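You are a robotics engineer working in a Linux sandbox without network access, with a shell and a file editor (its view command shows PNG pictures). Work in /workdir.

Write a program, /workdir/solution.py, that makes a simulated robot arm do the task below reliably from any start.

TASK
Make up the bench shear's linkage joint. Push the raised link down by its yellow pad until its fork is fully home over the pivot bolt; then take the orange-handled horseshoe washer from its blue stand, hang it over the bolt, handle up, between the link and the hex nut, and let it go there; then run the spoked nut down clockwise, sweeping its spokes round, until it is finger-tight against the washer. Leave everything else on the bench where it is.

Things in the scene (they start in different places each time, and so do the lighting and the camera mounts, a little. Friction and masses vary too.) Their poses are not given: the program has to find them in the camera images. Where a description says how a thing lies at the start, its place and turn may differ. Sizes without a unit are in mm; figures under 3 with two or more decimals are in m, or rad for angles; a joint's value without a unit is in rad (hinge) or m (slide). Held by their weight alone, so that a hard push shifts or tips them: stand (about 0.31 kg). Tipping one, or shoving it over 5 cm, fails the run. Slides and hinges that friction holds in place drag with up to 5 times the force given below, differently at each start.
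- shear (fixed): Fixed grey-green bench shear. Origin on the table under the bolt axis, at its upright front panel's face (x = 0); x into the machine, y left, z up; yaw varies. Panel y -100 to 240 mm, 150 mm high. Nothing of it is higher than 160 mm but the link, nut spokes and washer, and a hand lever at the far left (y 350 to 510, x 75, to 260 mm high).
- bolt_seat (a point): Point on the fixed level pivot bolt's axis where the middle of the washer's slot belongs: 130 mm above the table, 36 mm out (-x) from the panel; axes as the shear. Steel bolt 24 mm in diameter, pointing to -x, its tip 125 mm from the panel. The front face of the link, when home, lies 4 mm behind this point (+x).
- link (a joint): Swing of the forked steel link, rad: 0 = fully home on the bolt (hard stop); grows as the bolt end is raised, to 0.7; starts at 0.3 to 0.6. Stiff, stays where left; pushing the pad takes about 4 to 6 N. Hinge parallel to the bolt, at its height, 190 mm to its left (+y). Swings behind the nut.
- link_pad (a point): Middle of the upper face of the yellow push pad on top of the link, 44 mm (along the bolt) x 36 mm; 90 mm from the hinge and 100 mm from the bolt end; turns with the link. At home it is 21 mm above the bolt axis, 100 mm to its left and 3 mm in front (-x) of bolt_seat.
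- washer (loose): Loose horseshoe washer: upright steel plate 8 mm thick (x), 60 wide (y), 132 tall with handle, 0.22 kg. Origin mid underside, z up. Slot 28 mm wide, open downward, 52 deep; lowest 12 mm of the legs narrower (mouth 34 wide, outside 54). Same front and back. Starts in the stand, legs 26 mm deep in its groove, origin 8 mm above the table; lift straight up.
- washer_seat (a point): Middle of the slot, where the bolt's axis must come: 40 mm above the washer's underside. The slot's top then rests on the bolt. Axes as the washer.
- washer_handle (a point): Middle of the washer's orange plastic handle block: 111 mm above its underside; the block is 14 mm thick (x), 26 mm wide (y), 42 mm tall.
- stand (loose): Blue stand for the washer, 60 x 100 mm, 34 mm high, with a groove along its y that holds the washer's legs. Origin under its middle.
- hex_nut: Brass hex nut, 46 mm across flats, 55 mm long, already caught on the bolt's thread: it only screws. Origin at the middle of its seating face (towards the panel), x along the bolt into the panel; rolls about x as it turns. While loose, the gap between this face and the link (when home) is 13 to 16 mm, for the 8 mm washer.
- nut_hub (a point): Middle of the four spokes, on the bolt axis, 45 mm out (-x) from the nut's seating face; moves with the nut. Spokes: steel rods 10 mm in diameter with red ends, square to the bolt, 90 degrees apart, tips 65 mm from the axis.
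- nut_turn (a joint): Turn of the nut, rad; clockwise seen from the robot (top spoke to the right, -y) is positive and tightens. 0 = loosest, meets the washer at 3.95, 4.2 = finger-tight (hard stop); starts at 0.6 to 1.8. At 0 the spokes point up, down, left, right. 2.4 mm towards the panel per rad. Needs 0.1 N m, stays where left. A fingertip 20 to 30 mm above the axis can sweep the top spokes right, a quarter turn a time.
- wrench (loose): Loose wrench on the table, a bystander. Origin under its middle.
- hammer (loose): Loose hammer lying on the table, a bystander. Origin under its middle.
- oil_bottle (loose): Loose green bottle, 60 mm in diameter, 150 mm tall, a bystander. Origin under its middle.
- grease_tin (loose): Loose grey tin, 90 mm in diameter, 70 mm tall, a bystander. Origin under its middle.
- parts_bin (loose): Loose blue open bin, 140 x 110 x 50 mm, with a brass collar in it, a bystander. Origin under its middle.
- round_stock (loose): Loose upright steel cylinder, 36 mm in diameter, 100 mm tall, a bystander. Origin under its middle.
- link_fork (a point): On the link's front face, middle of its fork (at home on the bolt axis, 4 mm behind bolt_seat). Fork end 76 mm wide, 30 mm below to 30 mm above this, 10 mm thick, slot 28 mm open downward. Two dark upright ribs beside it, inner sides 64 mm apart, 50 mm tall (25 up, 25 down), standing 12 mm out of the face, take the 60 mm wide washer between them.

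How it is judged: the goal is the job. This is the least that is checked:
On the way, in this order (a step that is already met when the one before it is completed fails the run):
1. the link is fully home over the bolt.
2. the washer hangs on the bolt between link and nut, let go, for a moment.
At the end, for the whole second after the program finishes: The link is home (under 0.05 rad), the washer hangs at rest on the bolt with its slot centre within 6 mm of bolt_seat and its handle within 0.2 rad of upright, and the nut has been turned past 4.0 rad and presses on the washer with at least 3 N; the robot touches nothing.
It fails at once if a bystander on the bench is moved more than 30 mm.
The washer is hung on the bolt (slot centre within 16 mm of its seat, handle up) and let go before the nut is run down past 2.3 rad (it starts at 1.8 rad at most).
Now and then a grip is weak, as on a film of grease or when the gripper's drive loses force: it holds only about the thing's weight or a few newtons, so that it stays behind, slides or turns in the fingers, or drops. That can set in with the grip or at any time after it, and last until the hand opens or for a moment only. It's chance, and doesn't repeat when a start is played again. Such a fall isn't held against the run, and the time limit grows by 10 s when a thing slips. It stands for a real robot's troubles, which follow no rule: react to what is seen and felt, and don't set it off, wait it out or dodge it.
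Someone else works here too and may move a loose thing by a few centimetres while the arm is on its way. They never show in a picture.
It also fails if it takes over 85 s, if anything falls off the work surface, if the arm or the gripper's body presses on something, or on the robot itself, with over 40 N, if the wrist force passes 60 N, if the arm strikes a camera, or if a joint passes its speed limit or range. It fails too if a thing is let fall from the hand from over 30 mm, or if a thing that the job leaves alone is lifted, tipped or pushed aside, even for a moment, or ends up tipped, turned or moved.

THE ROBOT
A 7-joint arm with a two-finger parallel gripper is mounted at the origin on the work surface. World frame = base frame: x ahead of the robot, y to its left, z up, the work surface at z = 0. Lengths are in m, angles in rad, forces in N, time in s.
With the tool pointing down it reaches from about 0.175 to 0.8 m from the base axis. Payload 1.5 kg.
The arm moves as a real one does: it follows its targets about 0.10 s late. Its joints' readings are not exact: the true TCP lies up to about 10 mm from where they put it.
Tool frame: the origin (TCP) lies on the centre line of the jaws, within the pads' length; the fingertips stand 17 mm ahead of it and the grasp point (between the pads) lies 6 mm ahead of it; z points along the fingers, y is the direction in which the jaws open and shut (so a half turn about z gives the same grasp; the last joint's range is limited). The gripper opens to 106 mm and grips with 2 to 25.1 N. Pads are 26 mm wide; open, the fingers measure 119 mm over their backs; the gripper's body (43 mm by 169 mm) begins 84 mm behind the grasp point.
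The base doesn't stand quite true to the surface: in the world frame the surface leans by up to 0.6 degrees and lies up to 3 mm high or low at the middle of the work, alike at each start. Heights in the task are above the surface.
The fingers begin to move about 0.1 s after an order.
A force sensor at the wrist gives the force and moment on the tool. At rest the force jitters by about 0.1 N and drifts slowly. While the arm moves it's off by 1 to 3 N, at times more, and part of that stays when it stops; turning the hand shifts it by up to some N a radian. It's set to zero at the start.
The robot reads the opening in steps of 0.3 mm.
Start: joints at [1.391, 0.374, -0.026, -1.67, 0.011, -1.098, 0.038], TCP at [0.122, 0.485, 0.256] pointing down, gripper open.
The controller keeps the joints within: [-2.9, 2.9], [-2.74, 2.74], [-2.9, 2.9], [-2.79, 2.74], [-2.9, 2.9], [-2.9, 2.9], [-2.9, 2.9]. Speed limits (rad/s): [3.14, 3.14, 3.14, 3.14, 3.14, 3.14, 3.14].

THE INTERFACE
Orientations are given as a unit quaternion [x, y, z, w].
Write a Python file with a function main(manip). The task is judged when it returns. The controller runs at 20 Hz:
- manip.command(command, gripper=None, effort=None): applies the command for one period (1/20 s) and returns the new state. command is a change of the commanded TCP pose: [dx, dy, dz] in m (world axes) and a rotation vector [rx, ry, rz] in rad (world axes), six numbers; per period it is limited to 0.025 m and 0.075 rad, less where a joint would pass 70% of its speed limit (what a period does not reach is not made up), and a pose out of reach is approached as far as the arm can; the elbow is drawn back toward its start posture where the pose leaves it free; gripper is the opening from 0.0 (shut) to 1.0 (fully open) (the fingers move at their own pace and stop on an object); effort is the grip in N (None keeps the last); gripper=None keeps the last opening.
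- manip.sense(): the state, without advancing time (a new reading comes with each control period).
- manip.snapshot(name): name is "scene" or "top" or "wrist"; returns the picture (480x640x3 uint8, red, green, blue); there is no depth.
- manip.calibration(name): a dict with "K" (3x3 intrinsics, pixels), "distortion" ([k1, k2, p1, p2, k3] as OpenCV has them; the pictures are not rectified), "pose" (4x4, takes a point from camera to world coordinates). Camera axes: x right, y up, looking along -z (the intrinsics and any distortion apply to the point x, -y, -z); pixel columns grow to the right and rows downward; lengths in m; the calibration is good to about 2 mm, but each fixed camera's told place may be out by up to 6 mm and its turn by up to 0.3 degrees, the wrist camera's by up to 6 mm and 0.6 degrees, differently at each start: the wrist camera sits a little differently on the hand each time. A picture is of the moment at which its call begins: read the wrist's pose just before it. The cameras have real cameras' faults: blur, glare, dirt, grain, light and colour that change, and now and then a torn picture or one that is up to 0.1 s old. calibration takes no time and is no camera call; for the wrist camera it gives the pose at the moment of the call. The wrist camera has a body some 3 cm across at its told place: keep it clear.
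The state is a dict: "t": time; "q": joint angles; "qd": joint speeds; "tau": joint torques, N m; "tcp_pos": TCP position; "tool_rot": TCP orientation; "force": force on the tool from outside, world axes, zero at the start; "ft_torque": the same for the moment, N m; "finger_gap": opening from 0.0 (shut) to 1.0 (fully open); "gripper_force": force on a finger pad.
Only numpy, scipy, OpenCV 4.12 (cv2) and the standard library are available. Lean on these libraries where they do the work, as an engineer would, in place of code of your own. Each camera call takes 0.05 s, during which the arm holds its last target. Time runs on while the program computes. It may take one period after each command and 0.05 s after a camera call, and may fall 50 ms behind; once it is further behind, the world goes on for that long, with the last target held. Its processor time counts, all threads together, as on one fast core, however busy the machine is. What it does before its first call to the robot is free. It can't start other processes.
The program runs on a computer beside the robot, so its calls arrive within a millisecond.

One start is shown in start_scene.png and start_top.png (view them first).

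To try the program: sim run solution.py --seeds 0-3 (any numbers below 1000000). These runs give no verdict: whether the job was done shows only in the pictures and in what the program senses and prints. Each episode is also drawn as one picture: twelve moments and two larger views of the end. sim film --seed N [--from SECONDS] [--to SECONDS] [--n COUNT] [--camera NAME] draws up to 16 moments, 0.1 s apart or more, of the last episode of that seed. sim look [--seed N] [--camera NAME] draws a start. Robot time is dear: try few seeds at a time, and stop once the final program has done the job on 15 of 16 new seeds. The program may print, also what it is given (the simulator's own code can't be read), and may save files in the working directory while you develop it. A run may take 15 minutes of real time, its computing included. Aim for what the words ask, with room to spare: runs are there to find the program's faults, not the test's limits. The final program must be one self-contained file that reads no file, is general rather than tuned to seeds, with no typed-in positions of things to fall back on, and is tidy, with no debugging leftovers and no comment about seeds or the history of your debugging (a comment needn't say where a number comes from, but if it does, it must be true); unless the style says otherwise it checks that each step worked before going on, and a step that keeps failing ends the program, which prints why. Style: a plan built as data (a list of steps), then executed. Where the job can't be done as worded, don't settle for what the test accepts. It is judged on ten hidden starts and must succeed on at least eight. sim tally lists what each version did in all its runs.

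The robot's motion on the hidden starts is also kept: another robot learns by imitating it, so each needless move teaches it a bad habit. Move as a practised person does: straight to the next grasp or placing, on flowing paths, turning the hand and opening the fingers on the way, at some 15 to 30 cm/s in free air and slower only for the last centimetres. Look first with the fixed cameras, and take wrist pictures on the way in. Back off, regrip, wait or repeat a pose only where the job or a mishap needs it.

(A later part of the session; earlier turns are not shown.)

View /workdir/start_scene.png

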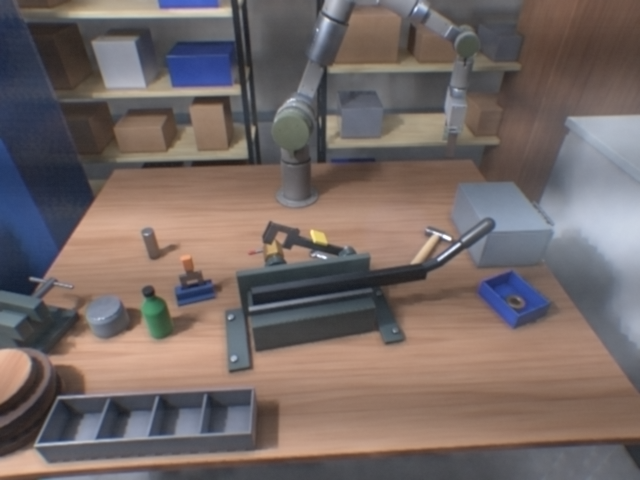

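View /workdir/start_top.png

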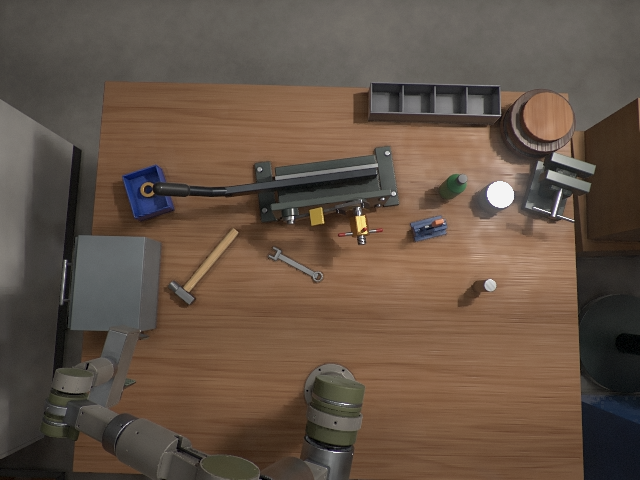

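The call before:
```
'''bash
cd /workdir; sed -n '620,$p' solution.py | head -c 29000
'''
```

```text
    swing = heading(goal) - heading(start)
    rest = rotvec_of(yawed(0, 0, 0, -swing) @ goal @ np.linalg.inv(start))
    return (yawed(0, 0, 0, share * swing) @ frame(rotvec=share * rest))[:3, :3] @ start[:3, :3]


def schedule(points, vias, turn_angle, end_speed):
    """Times a route with rounded corners.

    Returns sample times, each sample's weights on the points, its leg, and the share of the turn done.
    """
    corner = np.eye(len(points))
    lengths = np.linalg.norm(np.diff(points, axis=0), axis=1) + 1e-6
    blends = np.array([0] + [v.blend for v in vias[:-1]] + [0])
    room = np.minimum(1, lengths / (blends[:-1] + blends[1:] + 1e-9))
    u = np.linspace(0, 1, 21)[1:, None]
    weights, legs = [corner[:1]], [0]
    for i in range(len(vias)):
        end = corner[i + 1] + (corner[i] - corner[i + 1]) * blends[i + 1] * room[i] / lengths[i]
        weights.append((1 - u) * weights[-1][-1] + u * end)
        legs += [i] * 20
        if blends[i + 1]:
            out = corner[i + 1] + (corner[i + 2] - corner[i + 1]) * blends[i + 1] * room[i + 1] / lengths[i + 1]
            weights.append((1 - u) ** 2 * end + 2 * u * (1 - u) * corner[i + 1] + u ** 2 * out)
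            legs += [i] * 10 + [i + 1] * 10
    weights, legs = np.vstack(weights), np.array(legs)
    keep = np.r_[True, np.linalg.norm(np.diff(weights @ points, axis=0), axis=1) > 1e-7]
    keep[[1, 2]] = True
    weights, legs = weights[keep], legs[keep]
    steps = np.diff(weights @ points, axis=0)
    ds = np.linalg.norm(steps, axis=1) + 1e-7
    bend = np.linalg.norm(np.diff(unit(steps), axis=0), axis=1) / (ds[1:] + ds[:-1]) * 2
    turning = np.array([v.turn for v in vias])[legs[1:]]
    limit = np.array([v.speed for v in vias])[legs]
    limit[1:][turning] = np.minimum(limit[1:][turning], ds[turning].sum() * TURN_RATE / (1.15 * turn_angle + 1e-6))
    limit[1:-1] = np.minimum(limit[1:-1], np.sqrt(ACCELERATION / (bend + 1e-6)))
    limit[0], limit[-1] = 0, end_speed
    gain = 2 * ACCELERATION * np.r_[0, np.cumsum(ds)]
    speed = np.sqrt(np.maximum(0, np.minimum(np.minimum.accumulate(limit ** 2 - gain) + gain,
                                             np.minimum.accumulate((limit ** 2 + gain)[::-1])[::-1] - gain)))
    dt = 2 * ds / (speed[1:] + speed[:-1] + 1e-6)
    clock = np.cumsum(dt * turning) - dt * turning / 2
    total = (dt * turning).sum()
    progress = np.cumsum(dt * turning * np.clip(np.minimum(clock, total - clock) / 0.4, 0.01, 1))
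    return np.r_[0, np.cumsum(dt)], weights, legs, np.r_[0, progress / (progress[-1] + 1e-12)]


class Arm:
    def __init__(self, manip):
        self.manip, self.state = manip, manip.sense()
        self.wanted = tool_frame(self.state)
        self.sent = self.wanted.copy()
        self.trim = np.zeros(3)  # added to the target to make up for sag and friction
        self.trail = deque([(self.state["t"], *self.position)], maxlen=8)
        self.twist, self.tare = np.zeros(6), np.zeros(6)
        self.effort, self.steady = FIRM, 0
        self.chores = deque()  # picture work, done one piece per control period

    @property
    def time(self):
        return self.state["t"]

    @property
    def position(self):
        return np.array(self.state["tcp_pos"])

    @property
    def pose(self):
        return tool_frame(self.state)

    @property
    def gap(self):
        return self.state["finger_gap"] * 106 * MM

    @property
    def force(self):
        return np.array(self.state["force"]) - self.tare[:3]

    @property
    def moment(self):
        """About the TCP."""
        return np.array(self.state["ft_torque"]) - self.tare[3:] - np.cross(SENSOR * self.pose[:3, 2], self.force)

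    def zero_force(self):
        self.tare = np.r_[self.state["force"], self.state["ft_torque"]]

    def note(self, state):
        before, elapsed = self.pose, state["t"] - self.state["t"]
        self.state = state
        if elapsed > 0:
            self.twist = np.r_[self.position - before[:3, 3], rotvec_of(self.pose @ np.linalg.inv(before))] / elapsed

    def tick(self, jaws=None, free=False):
        """One control period toward the wanted pose; in free air, what the arm falls short by is made up."""
        shift = self.wanted[:3, 3] + self.trim - self.sent[:3, 3]
        turn = rotvec_of(self.wanted @ np.linalg.inv(self.sent))
        shift *= min(1, 0.0249 / (np.linalg.norm(shift) + 1e-12))
        turn *= min(1, 0.0749 / (np.linalg.norm(turn) + 1e-12))
        self.sent[:3, :3] = frame(rotvec=turn)[:3, :3] @ self.sent[:3, :3]
        self.sent[:3, 3] += shift
        self.note(self.manip.command([*shift, *turn], None if jaws is None else jaws / (106 * MM), self.effort))
        self.trail.append((self.state["t"], *self.wanted[:3, 3]))
        if free and np.linalg.norm(self.twist[:3]) < 0.12:
            times, *coordinates = np.array(self.trail).T
            due = np.array([np.interp(self.state["t"] - LAG, times, c) for c in coordinates])
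            self.trim += 0.12 * np.clip(due - self.position, -3 * MM, 3 * MM)
        self.steady = self.steady + 1 if np.linalg.norm(turn) < 0.004 else 0
        astray = rotvec_of(self.pose @ np.linalg.inv(self.wanted))
        if free and self.steady > 5 and np.linalg.norm(astray) > 0.012:  # the controller has cut a turn short
            self.sent[:3, :3] = frame(rotvec=astray)[:3, :3] @ self.sent[:3, :3]
            self.steady = 0
        if self.chores:
            self.chores.popleft()()

    def hold(self, seconds, jaws=None):
        for _ in range(round(seconds / DT)):
            self.tick(jaws)

    def shut(self, effort=FIRM):
        """Closes the jaws until they rest on something."""
        self.effort = effort
        for i in range(30):
            gap = self.gap
            self.tick(0)
            if i > 3 and gap - self.gap < 0.5 * MM:
                break

    def open(self, gap):
        self.effort = FIRM
        for _ in range(20):
            self.tick(gap)
            if self.gap > gap - 8 * MM:
                break

    def relax(self):
        """Takes the load off a contact by wanting the hand where it is."""
        self.wanted[:3, 3] = self.position

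    def finish_chores(self):
        while self.chores:
            self.tick()

    def picture(self, name):
        self.note(self.manip.sense())
        state, calibration = self.state, self.manip.calibration(name)
        return View(name, self.manip.snapshot(name), calibration, state, self.twist * (name == "wrist"))

    def travel(self, route, stop=None, end_speed=0.0):
        """Follows route() -> (vias, final orientation), bending it as the estimates behind it change.

        Returns False if stop() ended it early.
        """
        start = self.wanted.copy()

        def current():
            vias, orientation = route()
            goal = frame(vias[-1].position)
            goal[:3, :3] = orientation
            return vias, np.array([start[:3, 3]] + [v.position for v in vias]), goal

        vias, points, goal = current()
        angle = np.hypot(heading(goal) - heading(start), np.linalg.norm(goal[:3, 2] - start[:3, 2]))
        times, weights, legs, shares = schedule(points, vias, angle, end_speed)
        clock, pace = 0.0, 1.0
        then = last_look = self.manip.sense()["t"] - DT
        while True:
            now = self.manip.sense()["t"]
            _, fresh_points, fresh_goal = current()
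            change = fresh_points - points
            points += change * min(0.4, 5 * MM / (np.abs(change).max() + 1e-9))
            swing = rotvec_of(fresh_goal @ np.linalg.inv(goal))
            goal[:3, :3] = frame(rotvec=swing * min(0.4, 0.04 / (np.linalg.norm(swing) + 1e-9)))[:3, :3] @ goal[:3, :3]
            owing = np.linalg.norm(change[-1]) + 0.04 * np.linalg.norm(swing)
            pace += 0.5 * (np.clip(2 - owing / (3 * MM + 0.008 * (times[-1] - clock) ** 2), 0, 1) - pace)
            clock, then = min(clock + pace * min(now - then, 2 * DT), times[-1]), now
            via = vias[legs[min(np.searchsorted(times, clock), len(legs) - 1)]]
            due = via.look and not self.chores and now - last_look > 0.32 and abs(self.twist[5]) < 0.6
            ahead = clock + (DT / 2 if due else 0)  # the arm holds its target during a picture
            self.wanted[:3, 3] = np.array([np.interp(ahead, times, w) for w in weights.T]) @ points
            self.wanted[:3, :3] = turned(start, goal, np.interp(ahead, times, shares))
            self.tick(via.jaws, free=clock > 0.5)
            if due:
                via.look()
                last_look = now
            if stop and stop():
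                return False
            if clock >= times[-1] and (owing < 1 * MM or end_speed):
                return True

    def push_along(self, place, first, last, speed, hard_stop=None):
        """Drives the TCP along place(angle) from the first angle to the last, against whatever drags on it.

        If a hard stop is due at some angle, it slows there and presses until the stop is felt.
        Returns the angle reached and whether it ended against a stop.
        """
        angles = np.linspace(first, last, 150)
        path = np.array([place(angle) for angle in angles])
        tangents = unit(np.gradient(path, axis=0))
        s = np.r_[0, np.cumsum(np.linalg.norm(np.diff(path, axis=0), axis=1))]
        end = s[-1] if hard_stop is None else s[np.abs(angles - hard_stop).argmin()]
        recent, drag, v = deque(maxlen=3), 0.0, 0.03
        for _ in range(160):
            i = np.linalg.norm(path - self.position, axis=1).argmin()
            miss = path[i] - self.position
            done = s[i] - miss @ tangents[i]
            load = -self.force @ tangents[i]
            recent.append(done)
            if end - done > 8 * MM:
                drag += 0.4 * (load - drag)
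            stalled = len(recent) == 3 and done - recent[0] < 1.1 * MM
            blocked = np.linalg.norm(self.force) > 40 or (
                hard_stop is not None and end - done < 6 * MM and stalled and load > drag + 9)
            if blocked or done > s[-1] - 2 * MM:
                break
            v = min(v + 0.02, speed, max(0.025 if load < 25 else 0.015, 4 * (end - done - 3 * MM)))
            lead = tangents[min(np.searchsorted(s, done + v * LAG), len(s) - 1)]
            self.wanted[:3, 3] += v * DT * lead + 0.25 * (miss - (miss @ tangents[i]) * tangents[i])
            self.tick()
        self.relax()
        return np.interp(done, s, angles), bool(blocked)


# ---------------------------------------------------------------- looking

def shows_handle(world, view, fit):
    return handle_shows(view, world.poses(view, fit.x)["washer"], fit.found["washer"])


class Eyes:
    """Keeps the world's estimate up to date from the pictures."""

    def __init__(self, arm):
        self.arm, self.world = arm, World()
        self.seen = dict.fromkeys(["machine", "stand", "washer"], -1.0)  # when the wrist camera last showed each
        self.misses = 0

    def fixed(self, name):
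        self.arm.finish_chores()
        view = self.arm.picture(name)
        self.world.begin(view)
        return view

    def glance(self, *studies):
        """Takes a wrist picture; it is studied while the arm moves on."""
        view = self.arm.picture("wrist")
        self.world.begin(view)
        self.arm.chores.extend(partial(study, view) for study in studies)

    def at(self, *studies):
        return partial(self.glance, *studies)

    def confirm(self, name, since, *studies):
        """Whether the thing has been seen since that time, looking again if need be."""
        self.arm.finish_chores()
        for _ in range(3):
            if self.seen[name] >= since:
                break
            self.arm.hold(0.1)
            self.glance(*studies)
            self.arm.finish_chores()
        return self.seen[name] >= since

    def fingers(self, view):
        self.world.accept(self.world.fit(view, FINGERS), 0.3, 0.45)

    def machine(self, view):
        if self.world.accept(self.world.fit(view, MACHINE), 0.22, 0.35):
            self.seen["machine"], self.misses = view.time, 0
        else:
            self.world.loosen(SHEAR, self.misses * np.array([1.5 * MM, 1.5 * MM, 1 * MM, 0.004]))
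            self.misses = min(self.misses + 1, 3)

    def spokes(self, view):
        """Finds the nut's turn afresh if it is not about where it should have been pushed to."""
        world = self.world
        turn = guess_turn(view, world.poses(view)["shear"], world.x[NUT] - 1.2)
        other = copy.deepcopy(world)
        other.reset(NUT, turn, 0.06)
        if abs(turn - world.x[NUT]) > 0.15 and (
                other.fit(view, MACHINE).found["nut"] > world.fit(view, MACHINE).found["nut"] + 0.08):
            world.reset(NUT, turn, 0.06)
        self.machine(view)

    def stand(self, view):
        """Follows the stand with the washer in it, or finds it anew if it has been moved."""
        world, trials = self.world, [self.world]
        place = world.x[STAND]
        for x, y, yaw in stand_candidates(view, world.eye(view), place[3])[:1]:
            if 7 * MM < np.hypot(x - place[0], y - place[1]) + 0.05 * abs(yaw - place[3]) < 0.15:
                trials.append(copy.deepcopy(world))
                trials[1].reset(STAND, (x, y, place[2], yaw), (8 * MM, 8 * MM, 2 * MM, 0.08))
                trials[1].washer_in_stand()
        fits = [trial.fit(view, ["stand", "washer"]) for trial in trials]
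        has_moved = fits[-1].found["stand"] > fits[0].found["stand"] + 0.08
        if world.accept(fits[-1] if has_moved else fits[0], 0.2, 0.38):
            self.seen["stand"] = view.time

    def washer(self, view, least=0.22):
        fit = self.world.fit(view, ["washer"])
        present = self.world.holder == "tool" or shows_handle(self.world, view, fit)
        if present and self.world.accept(fit, least):
            self.seen["washer"] = view.time

    def held_washer(self, view):
        """Follows the washer in the jaws, where it may slide along the fingers or, held by its sides, swing."""
        world = self.world
        if view.gap > 20 * MM:
            world.loosen(WASHER, self.play(0.3))
            self.washer(view, 0.42)
            if self.seen["washer"] < view.time:
                self.find_swung(view, world.washer(), (-0.12, -0.06, 0, 0.06, 0.12))
            return
        held, slides = world.washer(), np.arange(-30, 39) * MM
        hand = world.poses(view)["washer"] @ np.linalg.inv(held)
        ends = handle_ends(view, [hand @ frame(slide * UP) @ held for slide in slides])
        if ends.max() > 1.35 * ends[np.abs(slides) < 2.5 * MM].max():
            print(f"the washer has slid {slides[ends.argmax()] / MM:.0f} mm in the jaws")
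            world.give_washer("tool", frame(slides[ends.argmax()] * UP) @ held, self.play(0.5))
        world.loosen(WASHER, self.play(0.1))
        self.washer(view)

    def play(self, scale):
        """How the held washer can shift, along and about its own axes: only in the plane of the pads."""
        grip = np.abs(self.world.washer()[1, :3])
        return scale * np.r_[2 * MM * (1 - grip), 0.025 * grip] + np.r_[[0.1 * MM] * 3, [0.001] * 3]

    def best_washer(self, view, holder, poses, sigma, least):
        trial, found = copy.deepcopy(self.world), []
        for pose in poses:
            trial.give_washer(holder, pose, sigma)
            fit = trial.fit(view, ["washer"])
            if fit.found["washer"] >= least and shows_handle(trial, view, fit):
                found.append((fit, pose))
        if found:
            fit, pose = max(found, key=lambda f: f[0].found["washer"])
            self.world.give_washer(holder, pose, sigma)
            self.world.accept(fit, least)
            self.seen["washer"] = view.time
        return bool(found)

    def find_shear(self, view):
        world, fits = self.world, []
        world.reset(LINK, 0.45, 0.1)
        world.reset(NUT, 1.2, 0.1)
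        for x, y, yaw in shear_candidates(view):
            world.reset(SHEAR, (x, y, 0, yaw), (0.012, 0.012, 0.004, 0.05))
            fits.append(world.fit(view, ["shear"]))
        world.x = max(fits, key=lambda fit: fit.found["shear"]).x
        shear = world.poses(view)["shear"]
        world.reset(LINK, guess_swing(view, shear), 0.05)
        world.reset(NUT, guess_turn(view, shear, 0.42), 0.1)
        found = world.accept(world.fit(view, MACHINE), 0.25, 0.42)
        world.loosen(SHEAR, (4 * MM, 4 * MM, 2 * MM, 0.012))
        return found

    def find_stand(self, view):
        """Looks all over a picture for the stand with the washer in it."""
        trial = copy.deepcopy(self.world)
        trial.washer_in_stand()
        for x, y, yaw in stand_candidates(view, trial.eye(view), trial.x[SHEAR][3])[:8]:
            if yaw < np.arctan2(y, x) - 1.05:  # beyond the last joint's range: take it from its other face
                yaw += np.pi
            trial.reset(STAND, (x, y, trial.x[SHEAR][2], yaw), (8 * MM, 8 * MM, 3 * MM, 0.1))
            fit = trial.fit(view, ["stand", "washer"], search=view.name == "wrist")
            if shows_handle(trial, view, fit) and trial.accept(fit, 0.25, 0.42):
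                self.world.washer_in_stand()
                self.world.accept(fit, 0)
                self.world.loosen(STAND, (4 * MM, 4 * MM, 2 * MM, 0.03))
                return True
        return False

    def find_hung(self, view):
        pose = frame((gap_middle(self.world.x[NUT]), 0, SEATED))
        return self.best_washer(view, "shear", [pose], (2 * MM, 3 * MM, 1 * MM, 0.04, 0.02, 0.02), 0.3)

    def find_swung(self, view, pose, swings):
        """Finds the washer, held by its handle's sides, about this pose in the tool's frame."""
        pivot = carry(pose, HANDLE)
        poses = [frame(pivot + np.array([across, 0, along]) * MM, (0, swing, 0)) @ frame(-pivot) @ pose
                 for swing in swings for across in (-6, 0, 6) for along in (0, 8)]
        return self.best_washer(view, "tool", poses, (3 * MM, 0.5 * MM, 4 * MM, 0.02, 0.04, 0.01), 0.38)

    def find_fallen(self, view, near):
        poses = fallen_candidates(view, self.world.eye(view), self.world.x[STAND][2], near)
        return self.best_washer(view, "table", poses, (3 * MM, 5 * MM, 5 * MM, 0.12, 0.05, 0.05), 0.48)


# ---------------------------------------------------------------- the job

class Setback(Exception):
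    """A step did not work; 'resume' names the step to go on with (None: the same one again)."""

    def __init__(self, reason, resume=None):
        super().__init__(reason)
        self.resume = resume


LAST_LEAN = NUT_TIGHT - np.pi  # lean of the pushed spoke when the nut is tight
HAND = np.vstack([box((-13, 13), (-32, 32), range(-70, 0, 10)),
                  box((-22, 22), range(-85, 86, 17), (-72, -110, -150)),
                  box((48, 88), (-25, 15), (-117, -157))]) * MM  # fingers, body and camera


def pad_touch(swing):
    """TCP in the shear's frame when the shut fingers' leading corner is on the link's pad."""
    return carry(link_frame(swing), np.array([-39, -100, 21]) * MM) + (0, HALF_FINGER, TIP)


def spoke_touch(turn, quarters):
    """TCP in the shear's frame when the shut fingers touch the spoke that is upright at this many quarter turns.

    Their side meets its end while it leans left, their corner its flank once it leans right.
    """
    lean = turn - quarters * np.pi / 2
    if lean < 0:
        right, up = 60 * np.sin(lean) - 5, 60 * np.cos(lean) - 12
    else:
        right, up = 48 * np.sin(lean) - 5 * np.cos(lean), 48 * np.cos(lean) + 5 * np.sin(lean)
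    return np.array([nut_face(turn) - 45 * MM, HALF_FINGER - right * MM, AXIS + up * MM + TIP])


class Job:
    """The steps; each checks its own result and raises Setback if it is not there."""

    def __init__(self, manip):
        self.arm = Arm(manip)
        self.eyes = Eyes(self.arm)
        self.world = self.eyes.world
        self.released = 0.0
        self.aim_at_middle()

    def aim_at_middle(self):
        """'nudge' is where in the gap the washer is to go; 'spots' are the places to try if it catches."""
        self.nudge, self.caught = np.zeros(2), False
        self.spots = itertools.cycle(np.array([(-3, 0), (3, 0), (-6, 0), (6, 0), (0, 6), (0, -6), (0, 0)]) * MM)

    def at_shear(self, points):
        return carry(self.world.shear(), points)

    def square(self):
        return self.world.shear()[:3, :3] @ POINT_DOWN

    def bumped(self):
        return np.linalg.norm(self.arm.force) > 10

    def emptied(self):
        return self.arm.gap < 7 * MM

    def check_held(self):
        if self.emptied():
            raise Setback("the washer has slipped out of the jaws", "find washer")

    def survey(self):
        eyes = self.eyes
        view = eyes.fixed("top")
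        if not eyes.find_shear(view):
            raise Setback("the shear is not to be seen")
        if not (eyes.find_stand(view) or eyes.find_stand(eyes.fixed("scene"))):
            raise Setback("the washer's stand is not to be seen")
        eyes.glance(eyes.fingers)

    def push_link(self):
        arm, eyes, world = self.arm, self.eyes, self.world
        began, here, look = arm.time, arm.position, eyes.at(eyes.machine)

        def route():
            near = pad_touch(world.x[LINK] + 0.1)
            above = self.at_shear(near + (0, 20 * MM, 85 * MM))
            crest = np.r_[(here[:2] + above[:2]) / 2, above[2] + 10 * MM]
            far = np.linalg.norm(above[:2] - here[:2]) > 0.1
            return [Via(crest, blend=0.15, jaws=0)] * int(far) + [
                Via(above, blend=0.06, look=look), Via(self.at_shear(near), 0.11, turn=False, look=look)], self.square()

        arm.travel(route, end_speed=0.04)
        if eyes.seen["machine"] < began and not eyes.confirm("machine", began, eyes.machine):
            raise Setback("the wrist camera does not show the link")
        arm.zero_force()
        swing, stopped = arm.push_along(lambda a: self.at_shear(pad_touch(a)), world.x[LINK] + 0.2, -0.1, 0.07, 0.0)
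        print(f"link pushed to {swing:.3f} rad, pressing with {np.linalg.norm(arm.force):.0f} N")
        if not stopped or swing > 0.045:
            world.reset(LINK, max(swing, 0), 0.08)
            raise Setback(f"the link has not been felt at its stop (swing {swing:.2f})")
        world.reset(LINK, 0, 0.02)

    def grasp_washer(self):
        arm, eyes, world = self.arm, self.eyes, self.world
        began, here, look = arm.time, arm.position, eyes.at(eyes.stand)
        far = np.linalg.norm(here[:2] - world.x[STAND][:2]) > 0.06

        def grasp():
            return carry(world.stand() @ world.washer(), HANDLE - 2 * MM * UP)

        def route():
            handle = grasp()
            lifted, over = (np.r_[p[:2], world.x[SHEAR][2] + 0.255] for p in (here, handle))
            sighted = over + (lifted - over) * min(0.13 / (np.linalg.norm(lifted - over) + MM), 0.6)
            way = [Via(lifted, 0.2, 0.05, turn=False, look=eyes.at(eyes.machine)), Via(sighted, jaws=55 * MM),
                   Via(over, blend=0.075, look=look)]
            return way * int(far) + [Via(handle + 50 * MM * UP, 0.16, 0.01, not far, look, 55 * MM),
                                Via(handle, 0.09, turn=False, look=look)], world.stand()[:3, :3] @ POINT_DOWN

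        def unsafe():
            if arm.position[2] > grasp()[2] + 62 * MM or arm.time < began + 0.4:
                arm.zero_force()
            low = np.linalg.norm(arm.position - grasp()) < 62 * MM
            return low and (eyes.seen["stand"] < arm.time - 1.2 or arm.force[2] > 7)

        if not arm.travel(route, lambda: unsafe() or world.x[LINK] > 0.04):
            if world.x[LINK] > 0.04:
                raise Setback("the link does not look home", "push link")
            raise Setback("the washer is not where it was", "find washer")
        eyes.glance(eyes.fingers)
        arm.shut()
        self.take_in_hand(world.stand() @ world.washer())

    def take_in_hand(self, washer):
        """The pads centre and square the handle; the rest of its pose stays as it was seen."""
        arm = self.arm
        held = np.linalg.inv(arm.pose) @ washer
        if not 11 * MM < arm.gap < 17 * MM or arm.state["gripper_force"] < FIRM / 2:
            raise Setback("the jaws have no firm hold of the handle", "find washer")
        pose = frame(carry(held, HANDLE) * (1, 0, 1))
        pose[:3, :3] = POINT_DOWN @ frame(rotvec=rotvec_of(POINT_DOWN.T @ held[:3, :3]) * (1, 0, 0))[:3, :3]
        self.world.give_washer("tool", pose @ frame(-HANDLE), (0.4 * MM, 0.7 * MM, 1 * MM, 0.005, 0.005, 0.005))

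    def hand_for(self, height):
        """Tool pose that holds the washer upright in the gap with its underside at this height."""
        world = self.world
        place = world.shear() @ frame((gap_middle(world.x[NUT]) + self.nudge[0], self.nudge[1], height))
        either_face = [place @ yawed(0, 0, 0, yaw) @ np.linalg.inv(world.washer()) for yaw in (0, np.pi)]
        return min(either_face, key=lambda pose: abs(wrapped(heading(pose) - world.x[SHEAR][3] + np.pi / 4)))

    def carry_washer(self):
        arm, eyes = self.arm, self.eyes
        began, here, look = arm.time, arm.position, eyes.at(eyes.machine, eyes.held_washer)
        arm.zero_force()

        def route():
            over, entry = self.hand_for(0.21)[:3, 3], self.hand_for(0.17)
            way = over - here
            across = np.linalg.norm(way[:2]) + MM
            crest = here + way * (*[np.clip(1 - 0.15 / across, 0.05, 0.4)] * 2, 1)
            sighted = over - way * (1, 1, 0) * min(0.07 / across, 0.5)
            return [Via(here + 55 * MM * UP, 0.14, 0.02, turn=False, look=eyes.at(eyes.held_washer)),
                    Via(crest, blend=0.05), Via(sighted), Via(over, blend=0.035, look=look),
                    Via(entry[:3, 3], 0.06, turn=False, look=look)], entry[:3, :3]

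        arrived = arm.travel(route, lambda: self.emptied() or self.bumped(), end_speed=0.03)
        self.check_held()
        if not arrived:
            arm.relax()
            raise Setback("the washer has run into something")
        recent = max(began, arm.time - 1.0)
        if min(eyes.seen["machine"], eyes.seen["washer"]) < recent:
            if not all(eyes.confirm(name, recent, eyes.machine, eyes.held_washer) for name in ("machine", "washer")):
                print("the pictures are poor: feeling for the gap")

    def hang_washer(self):
        arm, eyes, world = self.arm, self.eyes, self.world

        def height():
            return (np.linalg.inv(world.shear()) @ arm.pose @ world.washer())[2, 3]

        def route():
            stages = [(0.138, 0.045), (0.1, 0.09), (SEATED - 10 * MM, 0.03)]
            stages = [(start, 0.04)] * self.caught + [stage for stage in stages if stage[0] < start]
            return [Via(self.hand_for(z)[:3, 3], speed) for z, speed in stages], self.hand_for(0)[:3, :3]

        start = height()
        arm.zero_force()
        arm.travel(route, lambda: arm.force[2] > 4 or self.emptied())
        moment = arm.moment - np.cross(arm.pose[:3, :3] @ world.washer()[:3, 3], arm.force)
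        arm.relax()
        self.check_held()
        eyes.glance(eyes.held_washer)
        arm.finish_chores()
        reached = height()
        if reached > SEATED + 16 * MM:
            self.try_elsewhere(reached, moment @ world.shear()[:3, 0])
            raise Setback(f"the washer has caught {(reached - SEATED) / MM:.0f} mm above its seat")
        arm.open(arm.gap + 16 * MM)
        self.released = arm.time
        world.washer_on_bolt(gap_middle(world.x[NUT]) + self.nudge[0])

    def try_elsewhere(self, reached, moment):
        """Eases the caught washer off, looks again and picks the next spot.

        Low down it has caught on a rib, and the moment about the bolt tells which; higher up it missed the gap.
        """
        arm, eyes = self.arm, self.eyes
        here = arm.position
        arm.travel(lambda: ([Via(here + 9 * MM * UP, 0.1)], arm.wanted[:3, :3]), self.emptied)
        self.check_held()
        self.world.loosen(SHEAR, (MM, MM, MM, 0.002))
        self.world.loosen(WASHER, eyes.play(0.5))
        eyes.confirm("machine", arm.time, eyes.machine, eyes.held_washer)
        self.caught = True
        if reached < 0.147:
            self.nudge = self.nudge - (0, 3 * MM * np.sign(moment))
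        else:
            self.nudge = next(self.spots)

    def sweep(self, quarters):
        """Goes over the spokes to the left of one and sweeps it right; the second spoke meets the stop."""
        arm, eyes, world = self.arm, self.eyes, self.world
        here = carry(np.linalg.inv(world.shear()), arm.position)
        from_handle = here[0] > -65 * MM
        backward = -arm.pose[:3, 2]
        look = eyes.at(eyes.spokes, eyes.washer)

        def route():
            touch = spoke_touch(world.x[NUT], quarters)
            top = AXIS + TIP + (98 if from_handle else 76) * MM  # over the handle, or over the spokes
            if from_ha
```

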